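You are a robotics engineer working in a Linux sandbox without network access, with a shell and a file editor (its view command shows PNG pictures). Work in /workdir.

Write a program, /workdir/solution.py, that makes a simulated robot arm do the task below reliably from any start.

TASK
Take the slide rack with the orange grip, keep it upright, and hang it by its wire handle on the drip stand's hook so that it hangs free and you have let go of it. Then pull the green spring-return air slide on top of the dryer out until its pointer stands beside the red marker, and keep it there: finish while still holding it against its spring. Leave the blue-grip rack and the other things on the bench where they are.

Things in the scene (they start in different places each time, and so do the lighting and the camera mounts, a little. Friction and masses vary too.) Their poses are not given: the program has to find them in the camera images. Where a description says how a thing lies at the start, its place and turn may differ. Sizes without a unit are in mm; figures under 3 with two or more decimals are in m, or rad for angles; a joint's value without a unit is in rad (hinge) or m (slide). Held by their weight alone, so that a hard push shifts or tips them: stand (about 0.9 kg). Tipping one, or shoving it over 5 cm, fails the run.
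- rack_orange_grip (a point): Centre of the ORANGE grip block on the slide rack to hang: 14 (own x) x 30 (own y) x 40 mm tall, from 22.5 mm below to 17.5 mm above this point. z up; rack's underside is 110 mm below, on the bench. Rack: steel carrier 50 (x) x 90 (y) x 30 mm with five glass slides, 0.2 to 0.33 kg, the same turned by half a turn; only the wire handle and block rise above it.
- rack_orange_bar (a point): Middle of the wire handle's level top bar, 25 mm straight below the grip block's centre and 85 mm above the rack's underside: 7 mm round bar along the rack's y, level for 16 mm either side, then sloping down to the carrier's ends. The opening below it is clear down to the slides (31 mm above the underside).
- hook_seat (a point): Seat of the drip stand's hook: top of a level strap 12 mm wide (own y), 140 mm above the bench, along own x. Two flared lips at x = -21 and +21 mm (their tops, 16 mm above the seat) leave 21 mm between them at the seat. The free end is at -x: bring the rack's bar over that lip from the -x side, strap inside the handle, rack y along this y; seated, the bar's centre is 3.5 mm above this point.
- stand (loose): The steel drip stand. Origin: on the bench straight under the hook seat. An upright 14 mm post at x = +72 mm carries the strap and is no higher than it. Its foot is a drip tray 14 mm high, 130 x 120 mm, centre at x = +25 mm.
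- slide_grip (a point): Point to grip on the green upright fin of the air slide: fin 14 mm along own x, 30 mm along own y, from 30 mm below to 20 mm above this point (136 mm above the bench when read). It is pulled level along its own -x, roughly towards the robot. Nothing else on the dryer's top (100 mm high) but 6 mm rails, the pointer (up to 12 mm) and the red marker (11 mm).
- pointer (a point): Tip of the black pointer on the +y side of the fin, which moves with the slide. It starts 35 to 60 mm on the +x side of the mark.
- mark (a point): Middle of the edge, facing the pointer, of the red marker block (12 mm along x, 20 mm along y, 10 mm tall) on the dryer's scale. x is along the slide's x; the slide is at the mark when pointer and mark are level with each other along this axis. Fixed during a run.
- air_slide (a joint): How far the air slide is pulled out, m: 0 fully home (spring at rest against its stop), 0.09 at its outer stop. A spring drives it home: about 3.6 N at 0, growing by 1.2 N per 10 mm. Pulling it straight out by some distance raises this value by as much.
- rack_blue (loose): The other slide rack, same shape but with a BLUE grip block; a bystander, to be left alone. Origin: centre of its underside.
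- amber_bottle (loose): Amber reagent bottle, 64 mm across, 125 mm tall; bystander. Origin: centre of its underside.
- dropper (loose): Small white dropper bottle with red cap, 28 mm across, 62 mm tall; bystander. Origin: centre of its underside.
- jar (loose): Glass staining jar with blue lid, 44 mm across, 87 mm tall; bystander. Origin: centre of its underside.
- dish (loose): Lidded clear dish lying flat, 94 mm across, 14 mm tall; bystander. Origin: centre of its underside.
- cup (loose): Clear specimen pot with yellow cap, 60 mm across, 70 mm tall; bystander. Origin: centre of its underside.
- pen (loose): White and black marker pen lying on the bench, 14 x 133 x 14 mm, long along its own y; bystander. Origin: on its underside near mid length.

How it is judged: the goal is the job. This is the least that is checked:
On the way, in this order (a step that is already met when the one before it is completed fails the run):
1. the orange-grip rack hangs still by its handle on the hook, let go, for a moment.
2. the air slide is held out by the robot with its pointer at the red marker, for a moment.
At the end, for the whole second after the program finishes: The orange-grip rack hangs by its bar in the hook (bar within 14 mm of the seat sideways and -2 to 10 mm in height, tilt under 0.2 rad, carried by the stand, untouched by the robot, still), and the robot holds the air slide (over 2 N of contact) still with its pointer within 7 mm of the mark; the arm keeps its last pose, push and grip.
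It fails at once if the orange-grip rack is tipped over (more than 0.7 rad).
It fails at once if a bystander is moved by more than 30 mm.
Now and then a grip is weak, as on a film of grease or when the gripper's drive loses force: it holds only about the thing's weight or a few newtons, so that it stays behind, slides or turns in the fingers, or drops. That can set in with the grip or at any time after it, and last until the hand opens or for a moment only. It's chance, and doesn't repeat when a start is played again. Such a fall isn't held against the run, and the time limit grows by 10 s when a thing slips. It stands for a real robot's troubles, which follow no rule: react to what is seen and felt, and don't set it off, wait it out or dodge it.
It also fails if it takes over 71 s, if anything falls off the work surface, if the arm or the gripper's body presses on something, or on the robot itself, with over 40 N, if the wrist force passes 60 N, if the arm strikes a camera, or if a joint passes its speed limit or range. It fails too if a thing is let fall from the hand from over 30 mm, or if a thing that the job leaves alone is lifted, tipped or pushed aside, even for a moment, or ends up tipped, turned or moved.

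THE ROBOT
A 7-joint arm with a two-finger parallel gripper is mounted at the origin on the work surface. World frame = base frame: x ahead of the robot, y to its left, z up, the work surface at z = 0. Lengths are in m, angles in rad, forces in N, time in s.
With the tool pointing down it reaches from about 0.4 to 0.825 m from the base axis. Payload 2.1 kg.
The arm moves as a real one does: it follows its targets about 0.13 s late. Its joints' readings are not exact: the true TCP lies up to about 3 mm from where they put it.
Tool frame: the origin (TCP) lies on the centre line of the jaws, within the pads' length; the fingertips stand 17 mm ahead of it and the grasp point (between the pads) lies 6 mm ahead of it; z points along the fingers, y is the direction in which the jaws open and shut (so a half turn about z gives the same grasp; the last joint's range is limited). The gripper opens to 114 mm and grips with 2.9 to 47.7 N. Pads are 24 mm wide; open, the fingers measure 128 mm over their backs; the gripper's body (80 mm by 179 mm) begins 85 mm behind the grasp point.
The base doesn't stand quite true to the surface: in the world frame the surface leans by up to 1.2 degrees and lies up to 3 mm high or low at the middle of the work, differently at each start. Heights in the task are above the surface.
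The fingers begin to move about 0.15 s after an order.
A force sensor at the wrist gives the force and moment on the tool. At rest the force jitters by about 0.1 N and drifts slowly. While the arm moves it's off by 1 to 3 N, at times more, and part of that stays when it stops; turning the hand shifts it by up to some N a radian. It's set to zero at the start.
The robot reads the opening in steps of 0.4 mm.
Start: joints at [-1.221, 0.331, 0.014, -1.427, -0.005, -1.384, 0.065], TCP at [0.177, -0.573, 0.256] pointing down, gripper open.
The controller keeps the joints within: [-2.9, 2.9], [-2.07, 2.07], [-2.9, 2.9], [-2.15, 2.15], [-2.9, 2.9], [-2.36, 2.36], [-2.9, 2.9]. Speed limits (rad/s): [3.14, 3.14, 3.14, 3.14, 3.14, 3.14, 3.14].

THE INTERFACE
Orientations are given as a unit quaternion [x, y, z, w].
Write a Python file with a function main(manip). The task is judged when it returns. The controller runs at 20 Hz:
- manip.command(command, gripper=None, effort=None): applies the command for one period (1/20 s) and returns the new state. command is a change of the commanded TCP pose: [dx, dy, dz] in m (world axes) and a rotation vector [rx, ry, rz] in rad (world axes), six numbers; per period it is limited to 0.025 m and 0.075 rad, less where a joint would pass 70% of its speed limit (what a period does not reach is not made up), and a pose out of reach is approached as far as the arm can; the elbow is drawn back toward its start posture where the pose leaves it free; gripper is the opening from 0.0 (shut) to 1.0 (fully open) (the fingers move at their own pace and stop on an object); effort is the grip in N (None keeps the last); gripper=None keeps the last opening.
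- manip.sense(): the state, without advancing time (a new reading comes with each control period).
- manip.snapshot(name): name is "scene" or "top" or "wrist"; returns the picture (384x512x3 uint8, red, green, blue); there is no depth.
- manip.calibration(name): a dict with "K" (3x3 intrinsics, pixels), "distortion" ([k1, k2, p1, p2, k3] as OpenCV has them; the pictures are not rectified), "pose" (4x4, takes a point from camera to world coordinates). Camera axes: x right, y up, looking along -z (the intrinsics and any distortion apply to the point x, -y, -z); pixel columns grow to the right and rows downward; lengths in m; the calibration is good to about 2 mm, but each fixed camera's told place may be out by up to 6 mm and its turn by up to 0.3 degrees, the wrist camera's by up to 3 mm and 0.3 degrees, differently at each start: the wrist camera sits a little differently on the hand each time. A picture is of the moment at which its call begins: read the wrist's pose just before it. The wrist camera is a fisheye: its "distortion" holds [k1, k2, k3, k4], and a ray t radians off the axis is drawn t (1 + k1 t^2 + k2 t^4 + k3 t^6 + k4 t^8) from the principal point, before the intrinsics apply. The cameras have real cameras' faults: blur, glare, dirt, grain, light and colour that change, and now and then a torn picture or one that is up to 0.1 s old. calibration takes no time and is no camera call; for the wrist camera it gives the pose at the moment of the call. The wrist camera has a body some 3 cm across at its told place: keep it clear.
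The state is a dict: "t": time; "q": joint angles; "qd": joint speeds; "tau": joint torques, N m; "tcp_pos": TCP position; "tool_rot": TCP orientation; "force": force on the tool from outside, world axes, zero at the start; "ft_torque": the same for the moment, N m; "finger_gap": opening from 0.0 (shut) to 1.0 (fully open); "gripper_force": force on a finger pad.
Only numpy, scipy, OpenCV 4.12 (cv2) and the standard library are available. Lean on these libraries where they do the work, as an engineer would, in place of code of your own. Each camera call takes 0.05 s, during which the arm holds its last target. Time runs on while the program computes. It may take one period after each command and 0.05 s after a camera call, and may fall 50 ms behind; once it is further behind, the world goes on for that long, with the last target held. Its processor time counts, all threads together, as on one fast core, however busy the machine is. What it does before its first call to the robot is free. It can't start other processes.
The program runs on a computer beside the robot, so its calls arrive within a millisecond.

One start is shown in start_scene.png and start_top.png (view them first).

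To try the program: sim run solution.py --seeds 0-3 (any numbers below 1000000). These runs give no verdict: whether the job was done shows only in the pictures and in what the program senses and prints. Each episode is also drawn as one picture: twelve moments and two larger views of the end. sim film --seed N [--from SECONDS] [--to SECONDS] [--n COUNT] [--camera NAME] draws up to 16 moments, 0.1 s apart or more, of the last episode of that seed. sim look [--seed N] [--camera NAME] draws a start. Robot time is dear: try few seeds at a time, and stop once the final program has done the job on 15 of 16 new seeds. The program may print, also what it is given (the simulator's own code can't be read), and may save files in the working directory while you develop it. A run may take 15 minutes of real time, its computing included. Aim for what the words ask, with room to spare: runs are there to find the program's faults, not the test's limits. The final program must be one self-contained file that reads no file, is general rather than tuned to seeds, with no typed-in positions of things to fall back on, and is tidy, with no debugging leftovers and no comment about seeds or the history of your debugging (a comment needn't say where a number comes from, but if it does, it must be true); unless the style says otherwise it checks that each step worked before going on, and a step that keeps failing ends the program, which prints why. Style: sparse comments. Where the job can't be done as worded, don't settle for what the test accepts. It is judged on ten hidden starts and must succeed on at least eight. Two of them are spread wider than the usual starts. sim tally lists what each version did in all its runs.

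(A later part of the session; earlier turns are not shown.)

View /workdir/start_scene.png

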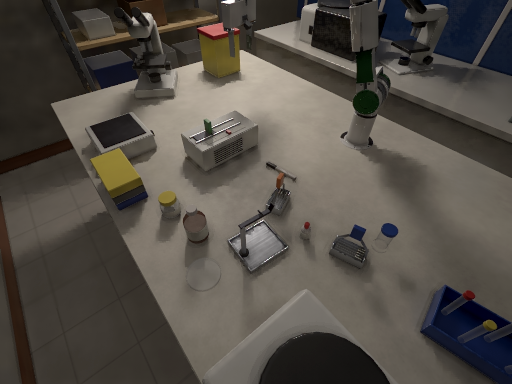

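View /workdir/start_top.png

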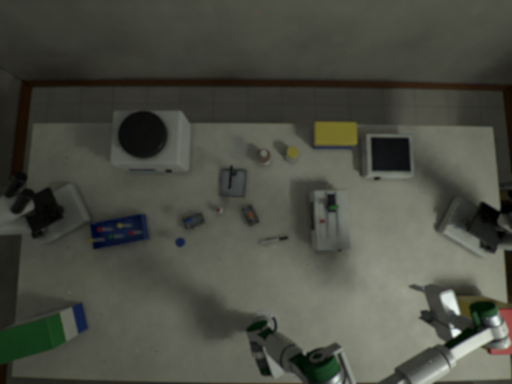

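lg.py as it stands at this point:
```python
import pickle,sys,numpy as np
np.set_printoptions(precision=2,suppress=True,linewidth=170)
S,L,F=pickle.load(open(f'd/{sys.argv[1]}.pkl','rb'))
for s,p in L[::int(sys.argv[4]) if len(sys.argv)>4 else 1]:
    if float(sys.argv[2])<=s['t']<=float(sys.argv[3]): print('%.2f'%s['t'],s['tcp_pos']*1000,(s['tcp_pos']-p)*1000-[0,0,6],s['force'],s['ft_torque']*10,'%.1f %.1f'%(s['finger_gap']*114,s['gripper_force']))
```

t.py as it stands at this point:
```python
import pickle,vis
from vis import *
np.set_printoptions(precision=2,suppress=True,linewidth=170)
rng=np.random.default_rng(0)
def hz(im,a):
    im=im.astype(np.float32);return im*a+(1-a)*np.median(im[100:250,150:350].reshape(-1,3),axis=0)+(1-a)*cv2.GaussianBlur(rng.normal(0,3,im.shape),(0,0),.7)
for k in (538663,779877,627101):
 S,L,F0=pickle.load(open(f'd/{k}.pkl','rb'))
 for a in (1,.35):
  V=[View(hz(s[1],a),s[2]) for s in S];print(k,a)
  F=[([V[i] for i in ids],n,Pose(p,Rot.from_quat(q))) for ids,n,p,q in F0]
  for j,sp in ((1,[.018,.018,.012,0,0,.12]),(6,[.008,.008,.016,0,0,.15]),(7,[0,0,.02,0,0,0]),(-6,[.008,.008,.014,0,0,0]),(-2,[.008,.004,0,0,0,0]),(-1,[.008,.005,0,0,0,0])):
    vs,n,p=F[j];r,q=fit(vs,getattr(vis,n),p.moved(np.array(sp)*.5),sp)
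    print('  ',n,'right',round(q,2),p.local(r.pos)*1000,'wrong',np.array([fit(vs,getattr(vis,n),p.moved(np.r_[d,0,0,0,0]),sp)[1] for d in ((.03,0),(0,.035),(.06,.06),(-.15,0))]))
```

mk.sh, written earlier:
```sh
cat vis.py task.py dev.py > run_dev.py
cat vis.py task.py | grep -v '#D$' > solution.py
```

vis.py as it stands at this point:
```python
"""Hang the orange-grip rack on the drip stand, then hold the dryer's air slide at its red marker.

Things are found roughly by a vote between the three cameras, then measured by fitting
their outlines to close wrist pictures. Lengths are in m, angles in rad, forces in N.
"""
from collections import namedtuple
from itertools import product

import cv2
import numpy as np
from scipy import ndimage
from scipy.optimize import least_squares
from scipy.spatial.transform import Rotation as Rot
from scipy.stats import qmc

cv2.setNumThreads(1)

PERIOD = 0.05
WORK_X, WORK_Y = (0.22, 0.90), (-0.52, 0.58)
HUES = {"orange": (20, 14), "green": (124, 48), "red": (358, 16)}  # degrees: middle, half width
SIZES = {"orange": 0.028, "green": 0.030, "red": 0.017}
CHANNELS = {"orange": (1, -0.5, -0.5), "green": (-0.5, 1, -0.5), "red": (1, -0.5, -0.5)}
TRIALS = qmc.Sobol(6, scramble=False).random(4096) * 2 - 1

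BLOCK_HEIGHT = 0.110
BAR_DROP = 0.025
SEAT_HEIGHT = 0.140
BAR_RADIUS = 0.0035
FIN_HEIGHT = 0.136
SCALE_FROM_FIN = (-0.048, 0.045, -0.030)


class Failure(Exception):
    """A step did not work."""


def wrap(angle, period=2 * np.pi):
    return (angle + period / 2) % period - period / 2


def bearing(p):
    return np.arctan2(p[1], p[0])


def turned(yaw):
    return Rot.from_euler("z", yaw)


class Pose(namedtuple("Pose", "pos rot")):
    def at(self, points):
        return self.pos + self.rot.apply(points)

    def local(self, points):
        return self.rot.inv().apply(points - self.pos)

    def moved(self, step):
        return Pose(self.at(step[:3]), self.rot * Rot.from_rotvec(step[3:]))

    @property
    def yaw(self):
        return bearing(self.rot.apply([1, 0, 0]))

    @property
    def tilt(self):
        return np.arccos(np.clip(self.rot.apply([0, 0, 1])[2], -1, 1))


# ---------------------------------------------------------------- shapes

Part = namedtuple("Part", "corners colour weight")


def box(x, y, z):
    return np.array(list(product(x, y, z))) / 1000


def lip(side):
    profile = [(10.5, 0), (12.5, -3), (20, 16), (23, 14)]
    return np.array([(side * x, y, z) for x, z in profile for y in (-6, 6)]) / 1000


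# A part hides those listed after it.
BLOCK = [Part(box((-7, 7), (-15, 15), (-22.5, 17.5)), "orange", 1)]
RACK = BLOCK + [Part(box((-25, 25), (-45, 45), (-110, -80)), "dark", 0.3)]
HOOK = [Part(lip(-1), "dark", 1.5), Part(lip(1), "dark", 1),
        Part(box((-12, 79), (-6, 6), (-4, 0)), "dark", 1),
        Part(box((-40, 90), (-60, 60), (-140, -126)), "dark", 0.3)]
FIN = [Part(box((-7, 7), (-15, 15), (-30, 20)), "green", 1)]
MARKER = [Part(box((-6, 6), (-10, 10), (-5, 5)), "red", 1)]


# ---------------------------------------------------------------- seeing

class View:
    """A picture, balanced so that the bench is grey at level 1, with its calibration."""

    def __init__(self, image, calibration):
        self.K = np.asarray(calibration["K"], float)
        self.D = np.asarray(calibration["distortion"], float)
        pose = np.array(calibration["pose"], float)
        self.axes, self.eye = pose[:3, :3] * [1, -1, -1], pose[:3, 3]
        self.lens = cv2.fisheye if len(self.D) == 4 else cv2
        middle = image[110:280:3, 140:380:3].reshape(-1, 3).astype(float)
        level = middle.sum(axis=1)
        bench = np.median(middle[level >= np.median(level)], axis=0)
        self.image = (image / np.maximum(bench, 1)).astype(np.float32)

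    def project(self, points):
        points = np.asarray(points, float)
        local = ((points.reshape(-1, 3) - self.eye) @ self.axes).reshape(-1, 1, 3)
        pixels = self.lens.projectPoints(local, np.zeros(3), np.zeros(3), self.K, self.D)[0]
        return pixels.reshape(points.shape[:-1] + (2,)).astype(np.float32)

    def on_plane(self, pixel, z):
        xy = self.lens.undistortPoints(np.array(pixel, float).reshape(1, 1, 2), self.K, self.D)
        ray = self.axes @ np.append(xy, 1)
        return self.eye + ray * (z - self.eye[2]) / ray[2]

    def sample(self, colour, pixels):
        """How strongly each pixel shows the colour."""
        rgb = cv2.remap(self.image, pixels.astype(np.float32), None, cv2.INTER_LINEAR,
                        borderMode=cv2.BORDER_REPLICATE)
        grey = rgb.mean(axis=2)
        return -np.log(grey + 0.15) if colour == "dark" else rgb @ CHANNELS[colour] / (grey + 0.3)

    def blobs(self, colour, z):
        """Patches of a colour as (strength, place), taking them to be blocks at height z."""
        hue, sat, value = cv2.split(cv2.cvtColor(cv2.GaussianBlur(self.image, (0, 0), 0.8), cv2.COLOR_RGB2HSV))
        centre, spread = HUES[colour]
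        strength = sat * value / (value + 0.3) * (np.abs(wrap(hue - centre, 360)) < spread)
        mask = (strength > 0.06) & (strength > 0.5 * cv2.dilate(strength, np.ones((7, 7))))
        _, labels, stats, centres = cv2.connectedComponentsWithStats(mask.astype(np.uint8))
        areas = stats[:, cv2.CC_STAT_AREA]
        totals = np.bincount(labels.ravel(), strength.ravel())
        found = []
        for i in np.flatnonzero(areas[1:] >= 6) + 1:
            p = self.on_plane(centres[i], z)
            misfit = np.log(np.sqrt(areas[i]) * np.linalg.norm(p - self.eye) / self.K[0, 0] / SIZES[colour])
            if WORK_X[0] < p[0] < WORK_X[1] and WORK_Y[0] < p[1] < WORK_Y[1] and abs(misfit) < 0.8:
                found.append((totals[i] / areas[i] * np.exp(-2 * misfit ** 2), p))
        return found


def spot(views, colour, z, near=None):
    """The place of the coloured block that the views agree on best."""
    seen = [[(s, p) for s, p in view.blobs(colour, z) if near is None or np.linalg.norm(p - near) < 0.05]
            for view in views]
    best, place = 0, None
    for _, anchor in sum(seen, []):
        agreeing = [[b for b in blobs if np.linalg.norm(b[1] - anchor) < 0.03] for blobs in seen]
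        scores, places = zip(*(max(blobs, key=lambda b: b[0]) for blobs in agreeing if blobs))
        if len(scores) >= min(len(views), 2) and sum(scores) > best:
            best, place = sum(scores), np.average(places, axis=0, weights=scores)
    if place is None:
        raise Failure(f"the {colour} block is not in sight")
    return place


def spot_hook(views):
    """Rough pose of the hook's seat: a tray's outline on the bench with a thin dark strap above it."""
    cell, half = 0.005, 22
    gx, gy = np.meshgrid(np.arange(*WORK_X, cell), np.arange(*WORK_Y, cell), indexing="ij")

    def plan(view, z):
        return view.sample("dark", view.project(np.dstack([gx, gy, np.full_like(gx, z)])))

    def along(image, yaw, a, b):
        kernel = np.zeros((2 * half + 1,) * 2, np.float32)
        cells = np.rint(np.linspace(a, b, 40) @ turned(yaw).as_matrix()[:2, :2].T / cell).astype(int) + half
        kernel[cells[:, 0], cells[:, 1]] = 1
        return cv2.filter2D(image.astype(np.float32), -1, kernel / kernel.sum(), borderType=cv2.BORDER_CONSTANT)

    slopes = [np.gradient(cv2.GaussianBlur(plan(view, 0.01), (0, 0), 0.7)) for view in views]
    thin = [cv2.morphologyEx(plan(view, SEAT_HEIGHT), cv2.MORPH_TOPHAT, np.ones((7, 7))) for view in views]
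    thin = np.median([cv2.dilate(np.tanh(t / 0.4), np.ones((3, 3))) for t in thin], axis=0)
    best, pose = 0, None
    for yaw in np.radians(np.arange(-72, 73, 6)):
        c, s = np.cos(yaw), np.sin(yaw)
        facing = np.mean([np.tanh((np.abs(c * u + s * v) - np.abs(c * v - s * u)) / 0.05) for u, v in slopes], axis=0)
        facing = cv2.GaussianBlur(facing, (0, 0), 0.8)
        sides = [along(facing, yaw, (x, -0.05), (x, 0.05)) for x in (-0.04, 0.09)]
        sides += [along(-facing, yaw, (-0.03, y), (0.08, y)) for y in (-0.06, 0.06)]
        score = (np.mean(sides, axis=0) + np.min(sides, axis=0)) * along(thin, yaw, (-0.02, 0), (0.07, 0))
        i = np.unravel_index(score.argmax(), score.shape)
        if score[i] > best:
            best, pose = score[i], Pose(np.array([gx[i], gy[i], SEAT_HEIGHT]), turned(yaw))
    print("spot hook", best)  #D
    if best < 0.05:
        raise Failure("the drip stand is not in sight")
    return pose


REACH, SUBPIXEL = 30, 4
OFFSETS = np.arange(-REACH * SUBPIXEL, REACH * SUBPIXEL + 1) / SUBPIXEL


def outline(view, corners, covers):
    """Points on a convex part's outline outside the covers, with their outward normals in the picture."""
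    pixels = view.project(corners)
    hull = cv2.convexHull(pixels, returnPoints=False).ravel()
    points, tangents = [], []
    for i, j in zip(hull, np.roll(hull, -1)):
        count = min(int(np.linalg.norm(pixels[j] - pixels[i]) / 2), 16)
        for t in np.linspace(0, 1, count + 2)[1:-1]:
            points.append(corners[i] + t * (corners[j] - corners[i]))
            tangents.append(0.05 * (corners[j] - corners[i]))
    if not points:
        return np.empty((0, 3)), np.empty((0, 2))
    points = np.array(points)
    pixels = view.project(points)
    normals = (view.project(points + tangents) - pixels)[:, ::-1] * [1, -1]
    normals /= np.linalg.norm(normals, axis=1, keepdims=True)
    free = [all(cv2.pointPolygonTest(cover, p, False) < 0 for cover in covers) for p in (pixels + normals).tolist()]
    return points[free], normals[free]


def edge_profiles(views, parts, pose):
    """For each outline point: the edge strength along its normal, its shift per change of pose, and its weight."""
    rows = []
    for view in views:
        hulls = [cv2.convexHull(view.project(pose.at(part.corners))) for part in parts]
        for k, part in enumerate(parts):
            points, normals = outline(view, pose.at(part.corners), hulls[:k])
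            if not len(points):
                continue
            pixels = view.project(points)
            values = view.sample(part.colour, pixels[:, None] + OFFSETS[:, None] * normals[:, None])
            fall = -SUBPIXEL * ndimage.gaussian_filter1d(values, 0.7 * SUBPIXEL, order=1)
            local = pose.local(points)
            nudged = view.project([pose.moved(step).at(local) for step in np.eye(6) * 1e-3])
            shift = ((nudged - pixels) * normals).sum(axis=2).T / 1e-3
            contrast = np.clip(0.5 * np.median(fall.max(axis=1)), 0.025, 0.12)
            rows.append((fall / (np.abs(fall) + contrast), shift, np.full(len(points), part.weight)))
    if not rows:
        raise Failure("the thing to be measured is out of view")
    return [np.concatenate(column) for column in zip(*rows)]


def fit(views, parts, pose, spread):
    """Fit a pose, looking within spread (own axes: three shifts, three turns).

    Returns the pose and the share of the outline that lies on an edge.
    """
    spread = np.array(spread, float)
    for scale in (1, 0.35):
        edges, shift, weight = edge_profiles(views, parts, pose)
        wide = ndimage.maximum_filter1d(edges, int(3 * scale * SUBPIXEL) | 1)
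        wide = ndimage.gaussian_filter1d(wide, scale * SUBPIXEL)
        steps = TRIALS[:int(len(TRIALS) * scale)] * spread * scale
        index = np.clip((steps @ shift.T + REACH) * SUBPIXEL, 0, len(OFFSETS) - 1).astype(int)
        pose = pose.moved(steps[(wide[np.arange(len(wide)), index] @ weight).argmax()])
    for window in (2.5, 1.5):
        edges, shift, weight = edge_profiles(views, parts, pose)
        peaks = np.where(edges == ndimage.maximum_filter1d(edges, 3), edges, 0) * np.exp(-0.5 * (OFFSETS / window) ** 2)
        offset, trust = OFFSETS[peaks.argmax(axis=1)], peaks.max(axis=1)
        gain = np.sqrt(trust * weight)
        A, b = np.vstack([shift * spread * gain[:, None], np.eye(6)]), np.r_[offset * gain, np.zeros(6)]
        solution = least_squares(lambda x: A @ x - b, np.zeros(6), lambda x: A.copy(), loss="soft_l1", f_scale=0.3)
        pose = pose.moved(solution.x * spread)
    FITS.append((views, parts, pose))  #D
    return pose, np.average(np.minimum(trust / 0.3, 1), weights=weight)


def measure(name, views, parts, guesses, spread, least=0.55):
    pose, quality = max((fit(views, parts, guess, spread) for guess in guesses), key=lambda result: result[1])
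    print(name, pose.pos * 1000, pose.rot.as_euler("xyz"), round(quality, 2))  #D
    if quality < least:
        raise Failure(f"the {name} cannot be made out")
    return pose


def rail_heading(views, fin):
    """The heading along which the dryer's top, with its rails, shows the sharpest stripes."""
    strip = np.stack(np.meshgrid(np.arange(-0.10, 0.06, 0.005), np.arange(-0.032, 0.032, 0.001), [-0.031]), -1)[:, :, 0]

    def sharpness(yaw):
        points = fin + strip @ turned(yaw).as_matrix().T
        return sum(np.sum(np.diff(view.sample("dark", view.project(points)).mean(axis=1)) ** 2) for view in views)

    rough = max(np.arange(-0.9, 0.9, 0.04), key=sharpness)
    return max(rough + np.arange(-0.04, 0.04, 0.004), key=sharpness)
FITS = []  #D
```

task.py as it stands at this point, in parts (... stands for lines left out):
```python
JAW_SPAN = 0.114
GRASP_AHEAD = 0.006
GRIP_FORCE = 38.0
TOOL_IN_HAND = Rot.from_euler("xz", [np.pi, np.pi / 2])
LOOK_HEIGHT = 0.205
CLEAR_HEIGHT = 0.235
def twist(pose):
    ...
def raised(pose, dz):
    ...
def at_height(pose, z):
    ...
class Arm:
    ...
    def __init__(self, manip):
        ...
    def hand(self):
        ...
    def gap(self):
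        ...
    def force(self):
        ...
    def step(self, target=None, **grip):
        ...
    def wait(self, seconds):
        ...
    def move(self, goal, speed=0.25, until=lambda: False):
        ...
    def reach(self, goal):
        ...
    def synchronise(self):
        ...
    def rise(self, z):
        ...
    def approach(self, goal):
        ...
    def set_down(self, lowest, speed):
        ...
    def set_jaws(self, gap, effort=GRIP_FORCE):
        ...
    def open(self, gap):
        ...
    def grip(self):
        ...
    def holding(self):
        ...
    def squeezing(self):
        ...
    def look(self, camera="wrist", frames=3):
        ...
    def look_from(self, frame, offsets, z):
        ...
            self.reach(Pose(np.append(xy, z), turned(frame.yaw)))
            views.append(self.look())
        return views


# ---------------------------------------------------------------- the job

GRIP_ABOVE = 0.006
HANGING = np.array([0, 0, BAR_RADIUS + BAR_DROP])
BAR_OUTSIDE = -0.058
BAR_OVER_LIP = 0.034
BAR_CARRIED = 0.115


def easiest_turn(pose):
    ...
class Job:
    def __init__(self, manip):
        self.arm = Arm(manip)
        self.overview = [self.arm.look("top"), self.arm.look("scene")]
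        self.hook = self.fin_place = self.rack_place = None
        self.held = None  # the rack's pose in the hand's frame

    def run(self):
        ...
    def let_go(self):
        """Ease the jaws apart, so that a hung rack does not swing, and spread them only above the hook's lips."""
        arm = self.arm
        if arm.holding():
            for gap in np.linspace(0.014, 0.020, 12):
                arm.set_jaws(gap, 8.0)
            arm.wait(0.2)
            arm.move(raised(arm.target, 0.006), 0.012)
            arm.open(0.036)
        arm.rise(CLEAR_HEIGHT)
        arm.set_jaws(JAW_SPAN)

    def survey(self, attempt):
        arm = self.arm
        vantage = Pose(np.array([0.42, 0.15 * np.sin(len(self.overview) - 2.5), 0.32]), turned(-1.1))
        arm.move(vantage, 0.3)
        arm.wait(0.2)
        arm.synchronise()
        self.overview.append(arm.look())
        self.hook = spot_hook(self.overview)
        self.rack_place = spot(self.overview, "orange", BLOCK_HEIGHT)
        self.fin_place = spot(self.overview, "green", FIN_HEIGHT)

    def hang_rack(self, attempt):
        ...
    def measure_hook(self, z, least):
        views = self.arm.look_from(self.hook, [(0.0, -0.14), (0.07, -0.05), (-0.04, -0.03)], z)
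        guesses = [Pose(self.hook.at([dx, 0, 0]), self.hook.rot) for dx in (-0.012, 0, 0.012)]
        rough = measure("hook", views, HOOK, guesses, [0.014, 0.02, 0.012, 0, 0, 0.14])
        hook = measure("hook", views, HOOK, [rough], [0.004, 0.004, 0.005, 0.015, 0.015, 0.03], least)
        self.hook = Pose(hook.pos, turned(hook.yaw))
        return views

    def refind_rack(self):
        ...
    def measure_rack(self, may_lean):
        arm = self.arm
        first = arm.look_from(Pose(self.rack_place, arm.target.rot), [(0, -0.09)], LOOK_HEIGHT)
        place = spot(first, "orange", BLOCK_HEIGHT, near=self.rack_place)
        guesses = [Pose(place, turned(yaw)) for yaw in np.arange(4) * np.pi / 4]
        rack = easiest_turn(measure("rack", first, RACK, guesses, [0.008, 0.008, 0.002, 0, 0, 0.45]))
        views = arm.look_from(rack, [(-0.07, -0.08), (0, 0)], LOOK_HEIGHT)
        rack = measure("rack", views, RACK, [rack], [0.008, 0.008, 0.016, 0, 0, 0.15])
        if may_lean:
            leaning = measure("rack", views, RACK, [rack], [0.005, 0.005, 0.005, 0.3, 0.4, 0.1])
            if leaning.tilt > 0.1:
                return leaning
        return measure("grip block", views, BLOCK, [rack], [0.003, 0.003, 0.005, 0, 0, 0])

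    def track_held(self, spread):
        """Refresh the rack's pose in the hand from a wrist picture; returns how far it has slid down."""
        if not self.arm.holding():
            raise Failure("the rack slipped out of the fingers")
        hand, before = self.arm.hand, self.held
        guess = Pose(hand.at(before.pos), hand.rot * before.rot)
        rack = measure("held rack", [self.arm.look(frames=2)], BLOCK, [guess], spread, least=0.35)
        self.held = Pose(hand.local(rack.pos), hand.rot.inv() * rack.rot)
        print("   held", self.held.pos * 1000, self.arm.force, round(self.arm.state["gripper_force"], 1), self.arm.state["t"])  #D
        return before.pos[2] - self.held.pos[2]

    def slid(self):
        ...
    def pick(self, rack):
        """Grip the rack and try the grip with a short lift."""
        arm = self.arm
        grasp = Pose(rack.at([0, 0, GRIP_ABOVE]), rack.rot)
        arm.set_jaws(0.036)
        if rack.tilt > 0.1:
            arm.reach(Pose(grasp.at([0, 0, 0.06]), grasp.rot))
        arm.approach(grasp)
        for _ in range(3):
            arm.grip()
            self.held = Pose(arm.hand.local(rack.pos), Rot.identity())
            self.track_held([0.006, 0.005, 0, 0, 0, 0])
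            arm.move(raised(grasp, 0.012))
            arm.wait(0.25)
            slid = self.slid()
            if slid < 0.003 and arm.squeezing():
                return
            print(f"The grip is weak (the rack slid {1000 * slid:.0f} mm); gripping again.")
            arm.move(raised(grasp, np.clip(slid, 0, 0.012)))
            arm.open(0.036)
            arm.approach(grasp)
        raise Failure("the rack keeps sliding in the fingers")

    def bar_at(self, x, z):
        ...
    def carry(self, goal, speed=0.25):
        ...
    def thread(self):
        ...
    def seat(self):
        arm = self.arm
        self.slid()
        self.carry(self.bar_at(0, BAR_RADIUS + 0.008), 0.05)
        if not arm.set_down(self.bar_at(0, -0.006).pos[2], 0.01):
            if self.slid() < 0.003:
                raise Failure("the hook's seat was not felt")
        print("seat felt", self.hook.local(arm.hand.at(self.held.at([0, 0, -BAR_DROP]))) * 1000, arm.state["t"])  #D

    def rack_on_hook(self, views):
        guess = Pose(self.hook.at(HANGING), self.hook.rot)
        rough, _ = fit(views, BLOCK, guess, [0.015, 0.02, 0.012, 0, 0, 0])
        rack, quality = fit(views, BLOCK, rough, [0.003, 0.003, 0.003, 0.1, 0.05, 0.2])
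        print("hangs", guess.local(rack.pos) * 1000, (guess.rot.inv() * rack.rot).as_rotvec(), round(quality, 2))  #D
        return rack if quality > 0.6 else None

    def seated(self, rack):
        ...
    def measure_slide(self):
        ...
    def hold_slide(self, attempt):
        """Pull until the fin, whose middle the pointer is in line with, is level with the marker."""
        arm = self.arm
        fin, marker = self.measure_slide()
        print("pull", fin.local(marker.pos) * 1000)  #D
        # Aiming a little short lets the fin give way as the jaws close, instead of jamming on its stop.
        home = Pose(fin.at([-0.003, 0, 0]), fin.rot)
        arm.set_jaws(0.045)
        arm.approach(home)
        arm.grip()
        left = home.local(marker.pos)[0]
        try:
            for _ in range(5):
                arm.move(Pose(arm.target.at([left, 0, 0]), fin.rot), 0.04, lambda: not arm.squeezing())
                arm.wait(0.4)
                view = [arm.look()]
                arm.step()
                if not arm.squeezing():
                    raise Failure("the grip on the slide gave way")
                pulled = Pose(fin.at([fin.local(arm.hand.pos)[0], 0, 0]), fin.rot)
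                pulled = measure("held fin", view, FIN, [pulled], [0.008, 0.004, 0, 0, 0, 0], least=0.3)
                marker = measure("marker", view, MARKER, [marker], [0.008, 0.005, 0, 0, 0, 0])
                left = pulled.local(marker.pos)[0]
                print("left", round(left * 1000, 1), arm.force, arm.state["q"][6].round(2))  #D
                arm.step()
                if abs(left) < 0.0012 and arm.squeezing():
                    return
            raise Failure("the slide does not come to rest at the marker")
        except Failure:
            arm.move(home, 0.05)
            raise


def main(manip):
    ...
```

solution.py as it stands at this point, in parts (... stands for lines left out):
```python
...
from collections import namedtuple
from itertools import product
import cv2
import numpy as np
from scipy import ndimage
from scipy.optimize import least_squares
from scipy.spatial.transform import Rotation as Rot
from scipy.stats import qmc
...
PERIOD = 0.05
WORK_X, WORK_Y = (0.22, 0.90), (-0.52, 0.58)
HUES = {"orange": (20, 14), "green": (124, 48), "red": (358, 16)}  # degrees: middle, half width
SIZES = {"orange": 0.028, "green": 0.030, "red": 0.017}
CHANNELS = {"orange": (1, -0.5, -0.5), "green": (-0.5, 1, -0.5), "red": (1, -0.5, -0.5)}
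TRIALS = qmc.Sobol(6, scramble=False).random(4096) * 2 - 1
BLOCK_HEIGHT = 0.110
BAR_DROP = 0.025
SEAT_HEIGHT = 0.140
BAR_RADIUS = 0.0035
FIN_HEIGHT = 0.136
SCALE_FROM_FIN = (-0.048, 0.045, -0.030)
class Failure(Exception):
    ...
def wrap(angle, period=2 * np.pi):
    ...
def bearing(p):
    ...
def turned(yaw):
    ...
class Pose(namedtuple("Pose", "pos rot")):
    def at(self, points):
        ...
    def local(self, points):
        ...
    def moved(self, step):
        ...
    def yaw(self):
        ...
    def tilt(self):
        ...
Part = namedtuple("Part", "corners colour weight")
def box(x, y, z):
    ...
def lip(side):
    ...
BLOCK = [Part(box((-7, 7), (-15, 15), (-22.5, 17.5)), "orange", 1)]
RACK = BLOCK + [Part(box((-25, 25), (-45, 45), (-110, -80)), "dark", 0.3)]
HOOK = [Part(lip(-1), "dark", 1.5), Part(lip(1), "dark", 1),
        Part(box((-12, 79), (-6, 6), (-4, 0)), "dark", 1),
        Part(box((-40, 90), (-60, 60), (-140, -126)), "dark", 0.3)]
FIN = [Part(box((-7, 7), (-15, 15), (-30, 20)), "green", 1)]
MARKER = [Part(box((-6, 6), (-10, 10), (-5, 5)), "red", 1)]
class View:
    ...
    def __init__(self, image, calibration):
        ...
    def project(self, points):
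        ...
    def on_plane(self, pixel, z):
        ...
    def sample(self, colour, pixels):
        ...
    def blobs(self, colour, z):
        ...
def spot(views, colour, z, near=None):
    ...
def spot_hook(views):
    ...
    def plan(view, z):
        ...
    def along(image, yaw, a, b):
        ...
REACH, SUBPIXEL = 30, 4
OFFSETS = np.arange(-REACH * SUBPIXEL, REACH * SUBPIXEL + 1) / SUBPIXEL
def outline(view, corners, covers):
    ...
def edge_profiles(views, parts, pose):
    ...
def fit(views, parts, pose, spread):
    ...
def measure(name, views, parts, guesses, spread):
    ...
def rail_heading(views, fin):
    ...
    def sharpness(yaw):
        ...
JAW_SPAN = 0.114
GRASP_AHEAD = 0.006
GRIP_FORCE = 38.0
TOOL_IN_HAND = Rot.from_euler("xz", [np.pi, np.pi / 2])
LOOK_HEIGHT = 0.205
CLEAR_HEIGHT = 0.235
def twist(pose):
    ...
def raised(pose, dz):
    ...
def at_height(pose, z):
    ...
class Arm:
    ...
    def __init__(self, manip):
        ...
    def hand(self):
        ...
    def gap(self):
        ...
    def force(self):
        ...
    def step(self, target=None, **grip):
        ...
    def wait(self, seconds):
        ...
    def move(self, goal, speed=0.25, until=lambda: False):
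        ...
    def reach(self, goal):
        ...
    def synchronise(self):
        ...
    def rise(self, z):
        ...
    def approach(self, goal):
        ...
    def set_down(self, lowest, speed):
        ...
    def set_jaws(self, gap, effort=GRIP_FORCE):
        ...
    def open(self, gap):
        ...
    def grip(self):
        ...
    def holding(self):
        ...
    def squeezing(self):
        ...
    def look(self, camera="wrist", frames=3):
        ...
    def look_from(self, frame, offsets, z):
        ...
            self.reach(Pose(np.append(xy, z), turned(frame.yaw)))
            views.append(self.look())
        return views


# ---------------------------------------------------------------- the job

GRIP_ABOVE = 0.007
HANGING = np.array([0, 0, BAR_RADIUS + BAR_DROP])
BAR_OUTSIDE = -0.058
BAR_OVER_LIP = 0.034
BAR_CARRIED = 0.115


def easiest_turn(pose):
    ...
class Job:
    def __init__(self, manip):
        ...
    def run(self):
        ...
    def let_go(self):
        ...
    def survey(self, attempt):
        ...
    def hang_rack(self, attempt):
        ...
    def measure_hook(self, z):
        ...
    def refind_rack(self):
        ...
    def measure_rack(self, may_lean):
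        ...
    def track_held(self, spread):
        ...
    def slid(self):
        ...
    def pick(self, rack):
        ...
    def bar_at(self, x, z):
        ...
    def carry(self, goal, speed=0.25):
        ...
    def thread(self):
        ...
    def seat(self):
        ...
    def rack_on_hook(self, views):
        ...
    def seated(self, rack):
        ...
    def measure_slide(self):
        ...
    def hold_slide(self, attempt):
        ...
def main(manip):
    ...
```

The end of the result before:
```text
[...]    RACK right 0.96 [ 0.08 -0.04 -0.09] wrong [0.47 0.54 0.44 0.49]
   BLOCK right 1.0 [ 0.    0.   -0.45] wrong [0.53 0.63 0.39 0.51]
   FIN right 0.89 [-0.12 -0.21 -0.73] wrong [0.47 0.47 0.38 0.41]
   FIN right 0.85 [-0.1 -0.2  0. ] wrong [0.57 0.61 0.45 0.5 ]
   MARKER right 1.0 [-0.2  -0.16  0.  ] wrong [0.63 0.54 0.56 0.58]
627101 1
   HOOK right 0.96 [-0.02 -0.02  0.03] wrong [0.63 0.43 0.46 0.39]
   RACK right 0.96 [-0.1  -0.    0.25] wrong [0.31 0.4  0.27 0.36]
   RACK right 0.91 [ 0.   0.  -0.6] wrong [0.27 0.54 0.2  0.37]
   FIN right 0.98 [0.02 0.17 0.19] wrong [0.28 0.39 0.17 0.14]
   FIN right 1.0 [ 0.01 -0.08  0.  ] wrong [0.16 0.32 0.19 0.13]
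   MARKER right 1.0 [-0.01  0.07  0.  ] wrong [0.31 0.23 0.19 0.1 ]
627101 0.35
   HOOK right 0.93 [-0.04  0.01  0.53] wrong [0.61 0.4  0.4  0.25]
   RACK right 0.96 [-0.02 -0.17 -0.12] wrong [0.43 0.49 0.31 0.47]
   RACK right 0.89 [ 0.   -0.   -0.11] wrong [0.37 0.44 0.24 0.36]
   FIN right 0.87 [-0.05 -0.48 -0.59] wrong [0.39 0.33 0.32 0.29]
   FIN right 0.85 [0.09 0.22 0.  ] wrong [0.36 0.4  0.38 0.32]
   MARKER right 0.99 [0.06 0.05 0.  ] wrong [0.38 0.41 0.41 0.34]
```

```bash
cd /workdir; python3 - <<'E'
v=open('vis.py').read()
v=v.replace("least=0.55","least=0.72").replace("import product","import cycle, product")
open('vis.py','w').write(v)
s=open('task.py').read()
s=s.replace("least=0.35","least=0.6").replace("least=0.3)","least=0.5)").replace("least=0.55","least=0.6").replace("quality > 0.6","quality > 0.72").replace("0, 0, 0.14])","0, 0, 0.14], least=0)")
s=s.replace("0.15 * np.sin(len(self.overview) - 2.5)","next(self.vantage_y)").replace("        self.hook = self.fin_place","        self.vantage_y = cycle((-0.08, 0.04, 0.14))\n        self.hook = self.fin_place")
open('task.py','w').write(s)
E
sh mk.sh; cat > r.sh <<'E'
sim run ${2:-run_dev.py} --seeds $1 | tee -a all.log | grep -v -E "held rack|held fin|^    marker|spot hook|T survey 0|printed:|drawn" | sed 's/peaks (.*): //'
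E
sh r.sh 200-205
```

```text
seed 200: ran (39.95 s, 0.8 s of it while the program computed)
  {'wrist_N': 12.96, 'joint_speed': 0.67}
    T hang_rack 3.45
    hook [603.286  73.846 138.588] [ 0.     0.    -0.145] 0.95
    hook [603.19   73.879 139.132] [ 0.029 -0.012 -0.146] 0.96
    rack [311.921 282.86   97.56 ] [0.    0.    1.763] 0.99
    rack [313.186 283.092  97.491] [ 0.     0.    -1.373] 0.95
    grip block [313.292 283.127  98.428] [ 0.     0.    -1.373] 1.0
       held [-0.142 -2.033 -5.599] [ 0.198 -0.503  1.65 ] 38.0 15.875
       held [-0.142 -2.033 -5.805] [ 0.183 -0.19  -2.902] 38.0 16.525
       held [-0.142 -2.033 -5.731] [ 0.481 -0.504 -2.875] 38.0 20.225
       held [-0.142 -2.033 -5.836] [ 0.605  0.174 -2.945] 38.0 21.175
    seat felt [ 0.24   0.718 -2.287] 23.975
    hangs [-0.882  5.168 -2.703] [-0.027 -0.019  0.014] 1.0
    T hold_slide 29.075
    fin [ 565.076 -296.592  134.851] [ 0.     0.    -0.052] 1.0
    pull [-57.804  45.238 -30.647]
    left -3.3 [10.394 -3.685 -5.469] -1.98
    left -0.2 [10.776 -3.85  -6.092] -1.99
    swing [-0.5 -0.7 -1.  -1.1 -1.1 -1.1 -1.  -1.  -0.9 -0.9 -0.8 -0.8 -0.9 -0.9]
    key 283752 t 38.6
seed 201: ran (39.81 s, 0.71 s of it while the program computed)
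  {'wrist_N': 9.84, 'joint_speed': 0.56}
    T hang_rack 3.45
    hook [658.324 -75.697 133.811] [0.    0.    0.055] 0.98
    hook [658.348 -75.417 134.25 ] [0.042 0.009 0.05 ] 0.99
    rack [421.269  53.499 107.567] [0.    0.    1.759] 0.99
    rack [419.116  54.15   95.863] [ 0.     0.    -1.387] 0.98
    grip block [419.118  54.351  97.382] [ 0.     0.    -1.387] 1.0
       held [ 0.046 -1.823 -5.876] [0.43  0.268 3.473] 37.9 16.075
       held [ 0.046 -1.823 -6.037] [-0.175 -0.032 -1.983] 37.8 16.725
       held [ 0.046 -1.823 -4.227] [ 0.612 -0.503 -1.561] 37.8 20.625
       held [ 0.046 -1.823 -5.283] [ 0.71  -0.021 -2.347] 37.8 21.575
    seat felt [ 0.032  0.068 -3.023] 24.475
    hangs [ 0.095  3.002 -1.663] [-0.042 -0.028 -0.003] 1.0
    T hold_slide 29.575
    fin [ 579.157 -298.028  125.239] [0.   0.   0.02] 0.99
    pull [-37.41   44.979 -30.367]
    left -6.0 [ 8.311 -4.586  0.858] -2.04
    left -0.4 [ 8.978 -4.841  0.252] -2.04
    swing [-0.6 -0.6 -0.6 -0.5 -0.6 -0.5 -0.5 -0.5 -0.5 -0.5 -0.5 -0.5 -0.5 -0.5]
    key 585053 t 38.4333
seed 202: ran (41.28 s, 1.03 s of it while the program computed)
  {'wrist_N': 11.56, 'joint_speed': 0.61}
    T hang_rack 3.45
    hook [677.957 -92.924 132.992] [0.    0.    0.112] 0.97
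    hook [678.036 -92.632 133.874] [0.03  0.001 0.108] 0.98
    rack [444.988 216.743 102.051] [0.    0.    1.481] 1.0
    rack [442.463 221.306 104.017] [ 0.     0.    -1.674] 0.97
    grip block [442.92  221.204 104.882] [ 0.     0.    -1.674] 1.0
       held [-0.421 -0.078 -6.127] [-0.7   -0.222  1.929] 38.0 17.0
       held [-0.421 -0.078 -6.873] [-0.802 -0.434 -3.025] 38.0 17.65
       held [-0.421 -0.078 -6.719] [-0.444 -1.161 -3.293] 38.0 22.0
       held [-0.421 -0.078 -6.811] [ 0.55  -0.048 -3.113] 38.0 22.95
    seat felt [ 0.462 -0.128  0.816] 25.4
    hangs [ 0.627 -0.407 -1.956] [-0.032  0.002  0.004] 1.0
    T hold_slide 30.5
    fin [ 541.401 -299.676  128.217] [0.   0.   0.18] 0.96
    pull [-55.098  44.804 -31.008]
    left -8.2 [10.308 -3.882  0.529] -2.25
    left -0.8 [11.165 -3.93   0.146] -2.26
    swing [0.3 0.3 0.3 0.4 0.3 0.3 0.3 0.3 0.4 0.3 0.4 0.3 0.4 0.4]
    key 182461 t 39.9167
seed 203: ran (42.97 s, 1.02 s of it while the program computed)
  {'wrist_N': 9.75, 'joint_speed': 0.43}
    T hang_rack 3.45
    hook [660.48  -16.28  138.827] [ 0.     0.    -0.113] 0.96
    hook [660.469 -16.335 139.176] [ 0.021  0.014 -0.126] 0.98
    rack [507.036 301.966 102.124] [0.    0.    1.475] 0.98
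    rack [509.12  304.138  97.68 ] [0.    0.    1.519] 0.97
    grip block [508.813 303.969  98.858] [0.    0.    1.519] 1.0
       held [ 0.57  -2.689 -5.158] [ 0.374  0.94  -1.454] 37.9 16.4583
       held [ 0.57  -2.689 -5.625] [ 0.543  0.956 -3.219] 37.9 17.1083
       held [ 0.57  -2.689 -5.563] [ 0.732  0.474 -3.122] 37.9 21.3083
       held [ 0.57  -2.689 -5.668] [ 1.3    1.09  -3.161] 37.9 22.2583
       held [ 0.57  -2.689 -5.728] [ 0.838  0.578 -3.248] 37.9 24.9083
    hang_rack: the hook's seat was not felt
    T hang_rack 27.4083
    hook [662.443 -17.417 141.49 ] [ 0.     0.    -0.119] 0.85
    hook [662.815 -17.384 142.356] [ 0.022  0.021 -0.126] 0.86
    hangs [ 0.021  5.187 -4.656] [-0.047 -0.012  0.008] 0.98
    T hold_slide 31.2583
    resync [ 1.866  3.02  -0.099]
    fin [ 543.171 -263.197  134.989] [ 0.     0.    -0.024] 0.97
    pull [-42.143  44.53  -29.756]
    left -5.2 [ 9.395 -3.223  0.451] -1.97
    left -0.5 [ 9.584 -3.519 -0.464] -1.97
    swing []
    key 142965 t 41.6667
seed 204: ran (37.83 s, 0.82 s of it while the program computed)
  {'wrist_N': 9.42, 'joint_speed': 0.48}
    T hang_rack 3.45
    hook [615.256 -45.305 138.493] [ 0.     0.    -0.123] 0.96
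    hook [614.705 -44.874 139.938] [ 0.038  0.03  -0.128] 0.97
    rack [455.358 225.772  95.886] [0.    0.    2.562] 0.99
    rack [455.434 225.547 104.976] [ 0.     0.    -0.637] 0.96
    grip block [455.284 225.445 107.009] [ 0.     0.    -0.637] 1.0
       held [ 0.01  -1.685 -5.752] [ 0.114 -0.062  2.65 ] 38.0 14.8667
       held [ 0.01  -1.685 -6.334] [-0.255 -0.015 -2.075] 38.0 15.5167
       held [ 0.01  -1.685 -6.408] [ 0.677 -0.199 -2.019] 38.0 18.7667
       held [ 0.01  -1.685 -6.739] [ 0.381 -0.344 -2.095] 38.0 19.7167
    seat felt [ 0.066  0.104 -2.843] 22.5167
    hangs [-0.338  1.985 -3.275] [-0.045 -0.     0.005] 0.99
    T hold_slide 27.6167
    fin [ 511.477 -337.198  131.109] [ 0.     0.    -0.108] 0.96
    pull [-35.793  45.299 -28.442]
    left -3.6 [ 7.557 -4.987 -0.715] -2.02
    left -0.3 [ 7.667 -5.403 -1.458] -2.02
    swing [-0.2 -0.1 -0.1 -0.1 -0.2 -0.2 -0.2 -0.2 -0.2 -0.3 -0.3 -0.2 -0.3 -0.2]
    key 680751 t 36.525
seed 205: ran (38.11 s, 0.71 s of it while the program computed)
  {'wrist_N': 10.91, 'joint_speed': 0.47}
    T hang_rack 3.45
    hook [ 626.816 -113.422  138.784] [ 0.     0.    -0.146] 0.96
    hook [ 626.848 -113.591  139.069] [-0.032 -0.006 -0.14 ] 0.98
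    rack [384.288 189.674 104.36 ] [0.    0.    0.236] 0.95
    rack [383.653 188.284 105.422] [0.    0.    0.236] 0.98
    grip block [383.676 187.786 105.196] [0.    0.    0.236] 1.0
       held [-0.967 -1.529 -5.45 ] [-0.792 -0.176  0.242] 37.9 14.8833
       held [-0.967 -1.529 -6.494] [-0.896  0.473 -2.673] 37.9 15.5333
       held [-0.967 -1.529 -6.415] [ 0.502 -0.263 -2.457] 37.9 18.9333
       held [-0.967 -1.529 -6.588] [ 0.586  0.751 -1.539] 37.9 19.8833
    seat felt [ 0.136  0.134 -1.466] 22.6333
    hangs [ 0.831  1.802 -2.752] [-0.03  -0.015 -0.006] 1.0
    T hold_slide 27.7333
    fin [ 551.012 -343.837  132.739] [ 0.   0.  -0.2] 0.97
    pull [-50.454  44.737 -30.825]
    left -3.1 [ 8.407 -5.242 -1.099] -1.9
    left -0.3 [ 8.64  -5.671 -1.642] -1.9
    swing [0.1 0.1 0.1 0.  0.1 0.1 0.1 0.1 0.1 0.2 0.1 0.2 0.1 0.1]
    key 14308 t 36.7417
6 run
```

```bash
cd /workdir; python3 lg.py 142965 24.3 26.8 2; cat > t.py <<'E'
import pickle,vis
from vis import *
np.set_printoptions(precision=1,suppress=True,linewidth=170)
for k,felt,hy in ((283752,-2.3,5.2),(585053,-3,3),(182461,.8,-.4),(142965,-5,5.2),(680751,-2.8,2),(14308,-1.5,1.8)):
  S,L,F0=pickle.load(open(f'd/{k}.pkl','rb'));V=[View(s[1],s[2]) for s in S]
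  F=[([V[i] for i in ids],n,Pose(p,Rot.from_quat(q))) for ids,n,p,q in F0]
  j=[i for i,f in enumerate(F) if f[1]=='BLOCK'][0]
  print(k,felt,hy,'tri->held',F[j][2].local(F[j+1][2].pos)*1000,'free',*[F[i][2].local(fit(F[i][0],BLOCK,F[i][2],[.001,.005,.01,0,0,0])[0].pos)[1:]*1000 for i in range(j+1,j+5)])
  print('    max pad force while open near hook',max(s['gripper_force'] for s,p in L if 20<s['t']<29 and s['finger_gap']*114>16))
E
python3 t.py
```

```text
24.31 [660.76 -12.11 177.36] [0.52 1.49 1.52] [ 0.88  0.35 -2.67] [ 0.01  0.27 -0.13] 14.1 37.9
24.41 [660.75 -12.08 176.49] [0.51 1.52 1.65] [ 0.79  0.43 -3.28] [ 0.06  0.15 -0.12] 14.1 37.9
24.51 [660.77 -12.1  175.66] [0.53 1.49 1.82] [ 0.5   0.49 -3.28] [ 0.08  0.25 -0.1 ] 14.1 37.9
24.61 [660.78 -12.09 174.81] [0.54 1.51 1.97] [ 0.73  0.48 -2.99] [ 0.01  0.21 -0.21] 14.1 37.9
24.71 [660.81 -12.1  174.01] [0.57 1.5  2.17] [ 0.9   0.71 -3.13] [ 0.06  0.26 -0.2 ] 14.1 37.9
24.81 [660.81 -12.08 173.22] [0.57 1.52 2.37] [ 0.91  0.38 -3.4 ] [-0.01  0.23 -0.13] 14.1 37.9
24.91 [660.83 -12.12 172.45] [0.59 1.48 2.6 ] [ 0.84  0.58 -3.25] [ 0.05  0.17 -0.13] 14.1 37.9
25.11 [660.67 -12.09 172.19] [0.43 1.5  2.35] [ 0.77  0.93 -0.18] [ 0.39  0.42 -0.11] 14.1 8.0
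25.21 [660.68 -12.11 172.14] [0.44 1.49 2.29] [1.12 0.91 1.54] [ 0.56  0.47 -0.11] 14.1 8.0
25.31 [660.82 -12.3  171.04] [0.58 1.29 1.19] [ 1.06  0.74 -0.06] [ 0.01  0.27 -0.15] 14.8 0.0
25.41 [660.96 -12.27 170.39] [0.72 1.32 0.55] [0.98 0.59 0.  ] [ 0.11  0.32 -0.13] 16.0 0.0
25.51 [661.16 -12.22 170.09] [0.92 1.38 0.24] [0.88 0.4  0.1 ] [ 0.23  0.29 -0.14] 17.1 0.0
25.61 [661.34 -12.17 169.92] [1.1  1.43 0.08] [1.1  0.31 0.05] [ 0.21  0.27 -0.14] 17.9 0.0
25.71 [660.72 -12.14 169.73] [ 0.48  1.45 -0.12] [0.97 0.35 0.05] [ 0.16  0.28 -0.09] 19.0 0.0
25.81 [660.33 -12.1  169.6 ] [ 0.09  1.49 -0.24] [0.84 0.49 0.05] [ 0.24  0.32 -0.2 ] 19.8 0.1
25.91 [660.27 -12.11 169.52] [ 0.03  1.48 -0.59] [0.65 0.51 0.58] [ 0.23  0.37 -0.12] 20.2 0.4
26.01 [660.27 -12.12 169.5 ] [ 0.03  1.47 -1.88] [0.75 0.45 0.94] [ 0.33  0.4  -0.14] 20.2 0.5
26.11 [660.27 -12.12 169.49] [ 0.03  1.48 -3.86] [0.87 0.62 1.21] [ 0.31  0.28 -0.2 ] 20.2 0.6
26.21 [660.26 -12.07 169.59] [ 0.02  1.52 -5.48] [ 0.76  0.35 -0.16] [ 0.11  0.25 -0.12] 20.2 0.1
26.31 [659.56 -12.13 171.1 ] [-0.68  1.47 -4.71] [ 0.16 -0.06  0.07] [ 0.22  0.33 -0.17] 20.2 0.0
26.41 [660.05 -12.15 173.26] [-0.19  1.45 -2.58] [ 1.32  0.64 -0.43] [ 0.06  0.24 -0.17] 20.2 0.0
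26.51 [660.35 -12.12 174.49] [ 0.11  1.48 -1.35] [1.29 0.47 0.19] [ 0.14  0.27 -0.19] 20.2 0.0
26.61 [659.26 -11.98 175.14] [-0.98  1.62 -0.7 ] [ 1.72  2.3  -1.07] [ 0.87  0.78 -0.13] 28.5 0.4
26.71 [657.21 -11.92 175.29] [-3.03  1.68 -0.55] [-2.45  1.15 -0.65] [ 0.82  7.04 -0.32] 35.0 1.2
283752 -2.3 5.2 tri->held [ 0.  -2.4  0. ] free [-0.9 -1.9] [-1.  -1.6] [-1.3 -2.2] [-0.6 -1.1]
    max pad force while open near hook 0.0
585053 -3 3 tri->held [-0.  -2.1 -0. ] free [-0.6 -1.2] [-0.8 -1.4] [0.7 1.1] [1.7 2.7]
    max pad force while open near hook 0.0
182461 0.8 -0.4 tri->held [-0.1 -0.3 -0. ] free [-3.7 -6.6] [-3.9 -6.4] [-2.9 -4.7] [-3.  -4.7]
    max pad force while open near hook 0.0
142965 -5 5.2 tri->held [ 1.6 -2.4 -0. ] free [-1.7 -3. ] [-1.3 -1.9] [-1.7 -2.5] [-0.6 -0.8]
    max pad force while open near hook 1.4438224083278328
680751 -2.8 2 tri->held [-0.2 -2.4  0. ] free [-3.4 -6.2] [-3.2 -5.4] [-3.2 -5.5] [-2.  -3.6]
    max pad force while open near hook 0.0
14308 -1.5 1.8 tri->held [-1.7 -1.7  0. ] free [-3.1 -6.4] [-2.9 -5.1] [-1.9 -3.3] [-0.8 -1.3]
    max pad force while open near hook 0.0
```

```bash
cd /workdir; python3 - <<'E'
s=open('task.py').read()
s=s.replace("[(-0.07, -0.08), (0, 0)], LOOK","[(-0.08, -0.11), (0.07, -0.08), (0, 0)], LOOK").replace("self.track_held([0.006, 0.005, 0, 0, 0, 0])","self.track_held([0.006, 0, 0.012, 0, 0, 0])")
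s=s.replace("BAR_RADIUS + 0.008","BAR_RADIUS + 0.010").replace("self.bar_at(0, -0.006)","self.bar_at(0, -0.010)").replace("GRIP_ABOVE = 0.006","GRIP_ABOVE = 0.007")
s=s.replace("arm.move(raised(arm.target, 0.006), 0.012)\n            arm.open(0.036)","arm.move(raised(arm.target, 0.010), 0.015)\n            arm.open(0.032)")
open('task.py','w').write(s)
E
sh mk.sh; cat > inj.py <<'E'

class Faulty:
    def __init__(s,m): s.m=m; s.mode=None; s.count=None
    def __getattr__(s,n): return getattr(s.m,n)
    def arm(s,mode,n): s.mode,s.count=mode,n
    def command(s,c,gripper=None,effort=None):
        if s.mode:
            s.count-=1
            if s.count<=0:
                if s.count==0: print('INJECT',s.mode,s.m.sense()['t'])
                if gripper and s.count<0: s.mode=None
                elif s.mode=='loose': gripper=.0148/.114
                else: effort=2.9
        return s.m.command(c,gripper=gripper,effort=effort)
def once(cls,name,mode,n,skip=0):
    f=getattr(cls,name);left=[skip]
    def g(self,*a,**k):
        if left[0]==0: FM.arm(mode,n)
        left[0]-=1
        return f(self,*a,**k)
    setattr(cls,name,g)
_main=main
def main(m):
    global FM
    FM=Faulty(m); PLAN(); _main(FM)
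E
(cat run_dev.py inj.py; echo "def PLAN(): once(Job,'track_held','loose',1); once(Arm,'grip','weak',28,2)") > inj_a.py
(cat run_dev.py inj.py; echo "def PLAN(): once(Job,'carry','loose',16,1)") > inj_b.py
(cat run_dev.py inj.py; echo "def PLAN(): once(Job,'carry','loose',12,2)") > inj_c.py
sh r.sh 203 inj_a.py; sh r.sh 204 inj_b.py; sh r.sh 205 inj_c.py
```

```text
seed 203: ran (55.4 s, 0.95 s of it while the program computed)
  {'wrist_N': 9.6, 'joint_speed': 0.45}
    T hang_rack 3.45
    hook [660.484 -16.296 138.802] [ 0.     0.    -0.113] 0.96
    hook [660.456 -16.374 139.103] [ 0.022  0.011 -0.125] 0.98
    rack [507.021 301.968 102.317] [0.    0.    1.471] 0.97
    rack [508.601 303.319 100.69 ] [0.    0.    1.443] 0.98
    grip block [508.677 303.222 101.041] [0.    0.    1.443] 1.0
       held [ 0.545  0.301 -4.391] [0.835 0.871 0.784] 37.8 18.0167
    INJECT loose 18.1167
       held [  0.545   0.301 -16.587] [ 0.155  1.31  -0.538] 0.0 18.6667
    The grip is weak (the rack slid 12 mm); gripping again.
       held [ 0.602  0.243 -6.007] [-0.042  0.917  2.7  ] 38.0 20.5167
       held [ 0.602  0.243 -6.452] [-0.218  1.108 -3.397] 38.0 21.1667
       held [ 0.602  0.243 -6.185] [ 1.694  0.409 -3.029] 38.0 25.2167
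       held [ 0.602  0.243 -6.527] [ 1.106  0.265 -3.237] 38.0 26.1667
    seat felt [ 0.363  1.56  -0.178] 29.0167
    resync [ 2.511  3.691 -0.059]
    hangs [ 0.41   1.982 -3.785] [-0.038 -0.004  0.009] 1.0
    T hold_slide 35.1667
    fin [ 543.209 -262.214  136.536] [ 0.    0.   -0.02] 0.94
    pull [-41.898  43.683 -31.597]
    INJECT weak 42.0667
    hold_slide: the grip on the slide gave way
    T hold_slide 45.8167
    fin [ 543.332 -262.082  137.514] [ 0.    0.   -0.02] 0.95
    pull [-41.944  43.602 -31.952]
    left -4.9 [ 9.39  -2.55  -0.515] -1.97
    left -0.1 [ 9.914 -2.884 -0.835] -1.97
    swing [0.2 0.2 0.  0.1 0.1 0.1 0.1 0.1 0.1 0.1 0.1 0.1 0.1 0.1]
    key 142965 t 54.025
1 run
seed 204: stopped at 42.08 s: the program stopped with an error, or used up its computing time (42.08 s, 0.98 s of it while the program computed)
  {'wrist_N': 2.78, 'joint_speed': 0.47}
    Traceback (most recent call last):
      File "/workdir/inj_b.py", line 751, in main
        FM=Faulty(m); PLAN(); _main(FM)
                              ~~~~~^^^^
      File "/workdir/inj_b.py", line 716, in main
        job=Job(manip);job.run()
                       ~~~~~~~^^
      File "/workdir/inj_b.py", line 484, in run
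        raise Failure(f"{step.__name__} keeps failing")
    program.Failure: hang_rack keeps failing
    T hang_rack 3.45
    hook [614.951 -45.315 138.774] [ 0.     0.    -0.114] 0.96
    hook [614.676 -44.877 139.954] [ 0.038  0.03  -0.128] 0.97
    rack [455.155 225.538  95.978] [0.    0.    2.559] 0.99
    rack [453.992 226.132 107.779] [ 0.     0.    -0.535] 0.96
    grip block [454.172 225.882 108.491] [ 0.     0.    -0.535] 1.0
       held [-0.022  0.615 -5.351] [ 0.906 -0.33   1.329] 12.4 16.2917
       held [ -0.022   0.615 -16.761] [ 0.164 -0.229 -0.688] 12.4 16.9417
    The grip is weak (the rack slid 11 mm); gripping again.
       held [-0.129 -0.259 -5.367] [ 0.407 -0.122  1.992] 25.7 18.7917
       held [-0.129 -0.259 -7.319] [-0.059  0.39  -2.308] 25.7 19.4417
    INJECT loose 21.2917
    T hang_rack 25.0417
    hook [615.351 -45.715 135.99 ] [ 0.     0.    -0.121] 0.97
    hook [614.872 -45.323 138.819] [ 0.038  0.031 -0.129] 0.98
    hangs [13.889 16.625 11.302] [-0.105  0.03   0.066] 0.31
    rack [521.589 130.565 111.642] [0.    0.    2.715] 0.68
    hang_rack: the rack cannot be made out
    T hang_rack 33.9333
    rack [517.152 138.748 110.558] [ 0.     0.    -0.342] 0.61
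    hang_rack: the rack cannot be made out
    T hang_rack 38.0333
    rack [517.494 141.523 109.808] [ 0.     0.    -0.358] 0.59
    hang_rack: the rack cannot be made out
    swing []
    key 680751 t 42.0833
1 run
seed 205: stopped at 45.91 s: the program stopped with an error, or used up its computing time (45.91 s, 0.81 s of it while the program computed)
  {'wrist_N': 6.86, 'joint_speed': 0.47}
    Traceback (most recent call last):
      File "/workdir/inj_c.py", line 751, in main
        FM=Faulty(m); PLAN(); _main(FM)
                              ~~~~~^^^^
      File "/workdir/inj_c.py", line 716, in main
        job=Job(manip);job.run()
                       ~~~~~~~^^
      File "/workdir/inj_c.py", line 484, in run
        raise Failure(f"{step.__name__} keeps failing")
    program.Failure: hang_rack keeps failing
    T hang_rack 3.45
    hook [ 626.801 -113.389  138.872] [ 0.     0.    -0.147] 0.96
    hook [ 626.839 -113.569  139.093] [-0.032 -0.006 -0.14 ] 0.98
    rack [384.219 189.719 104.258] [0.    0.    0.238] 0.95
    rack [383.372 188.147 105.533] [0.    0.    0.247] 0.96
    grip block [383.425 187.786 105.894] [0.    0.    0.247] 1.0
       held [-1.016  0.203 -5.482] [-0.631  0.238  0.928] 37.9 16.225
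       held [-1.016  0.203 -5.365] [-0.541 -0.157 -1.873] 37.9 16.875
    INJECT loose 19.975
       held [-1.016  0.203  4.454] [ 0.045  0.113 -0.177] 0.0 20.275
       held [-1.016  0.203 10.745] [-0.192  0.641 -0.448] 0.0 21.225
    seat felt [-0.458  0.048  2.14 ] 23.925
    hangs [ 12.738 -20.872  21.197] [0.131 0.055 0.077] 0.29
    hang_rack: the rack is not hanging in the hook's seat
    T hang_rack 29.325
    hook [ 628.793 -114.345  138.298] [ 0.     0.    -0.141] 0.97
    hook [ 628.778 -114.446  138.793] [-0.033 -0.009 -0.137] 0.98
    hangs [-11.197  13.807   8.516] [-0.071 -0.032 -0.109] 0.29
    rack [435.777 -81.398 108.193] [0.    0.    1.677] 0.57
    hang_rack: the rack cannot be made out
    T hang_rack 37.9583
    rack [426.952 -80.841 109.261] [0.   0.   1.52] 0.63
    hang_rack: the rack cannot be made out
    T hang_rack 41.9083
    rack [423.895 -80.061 111.111] [0.    0.    1.357] 0.65
    hang_rack: the rack cannot be made out
    swing []
    key 14308 t 45.9083
1 run
```

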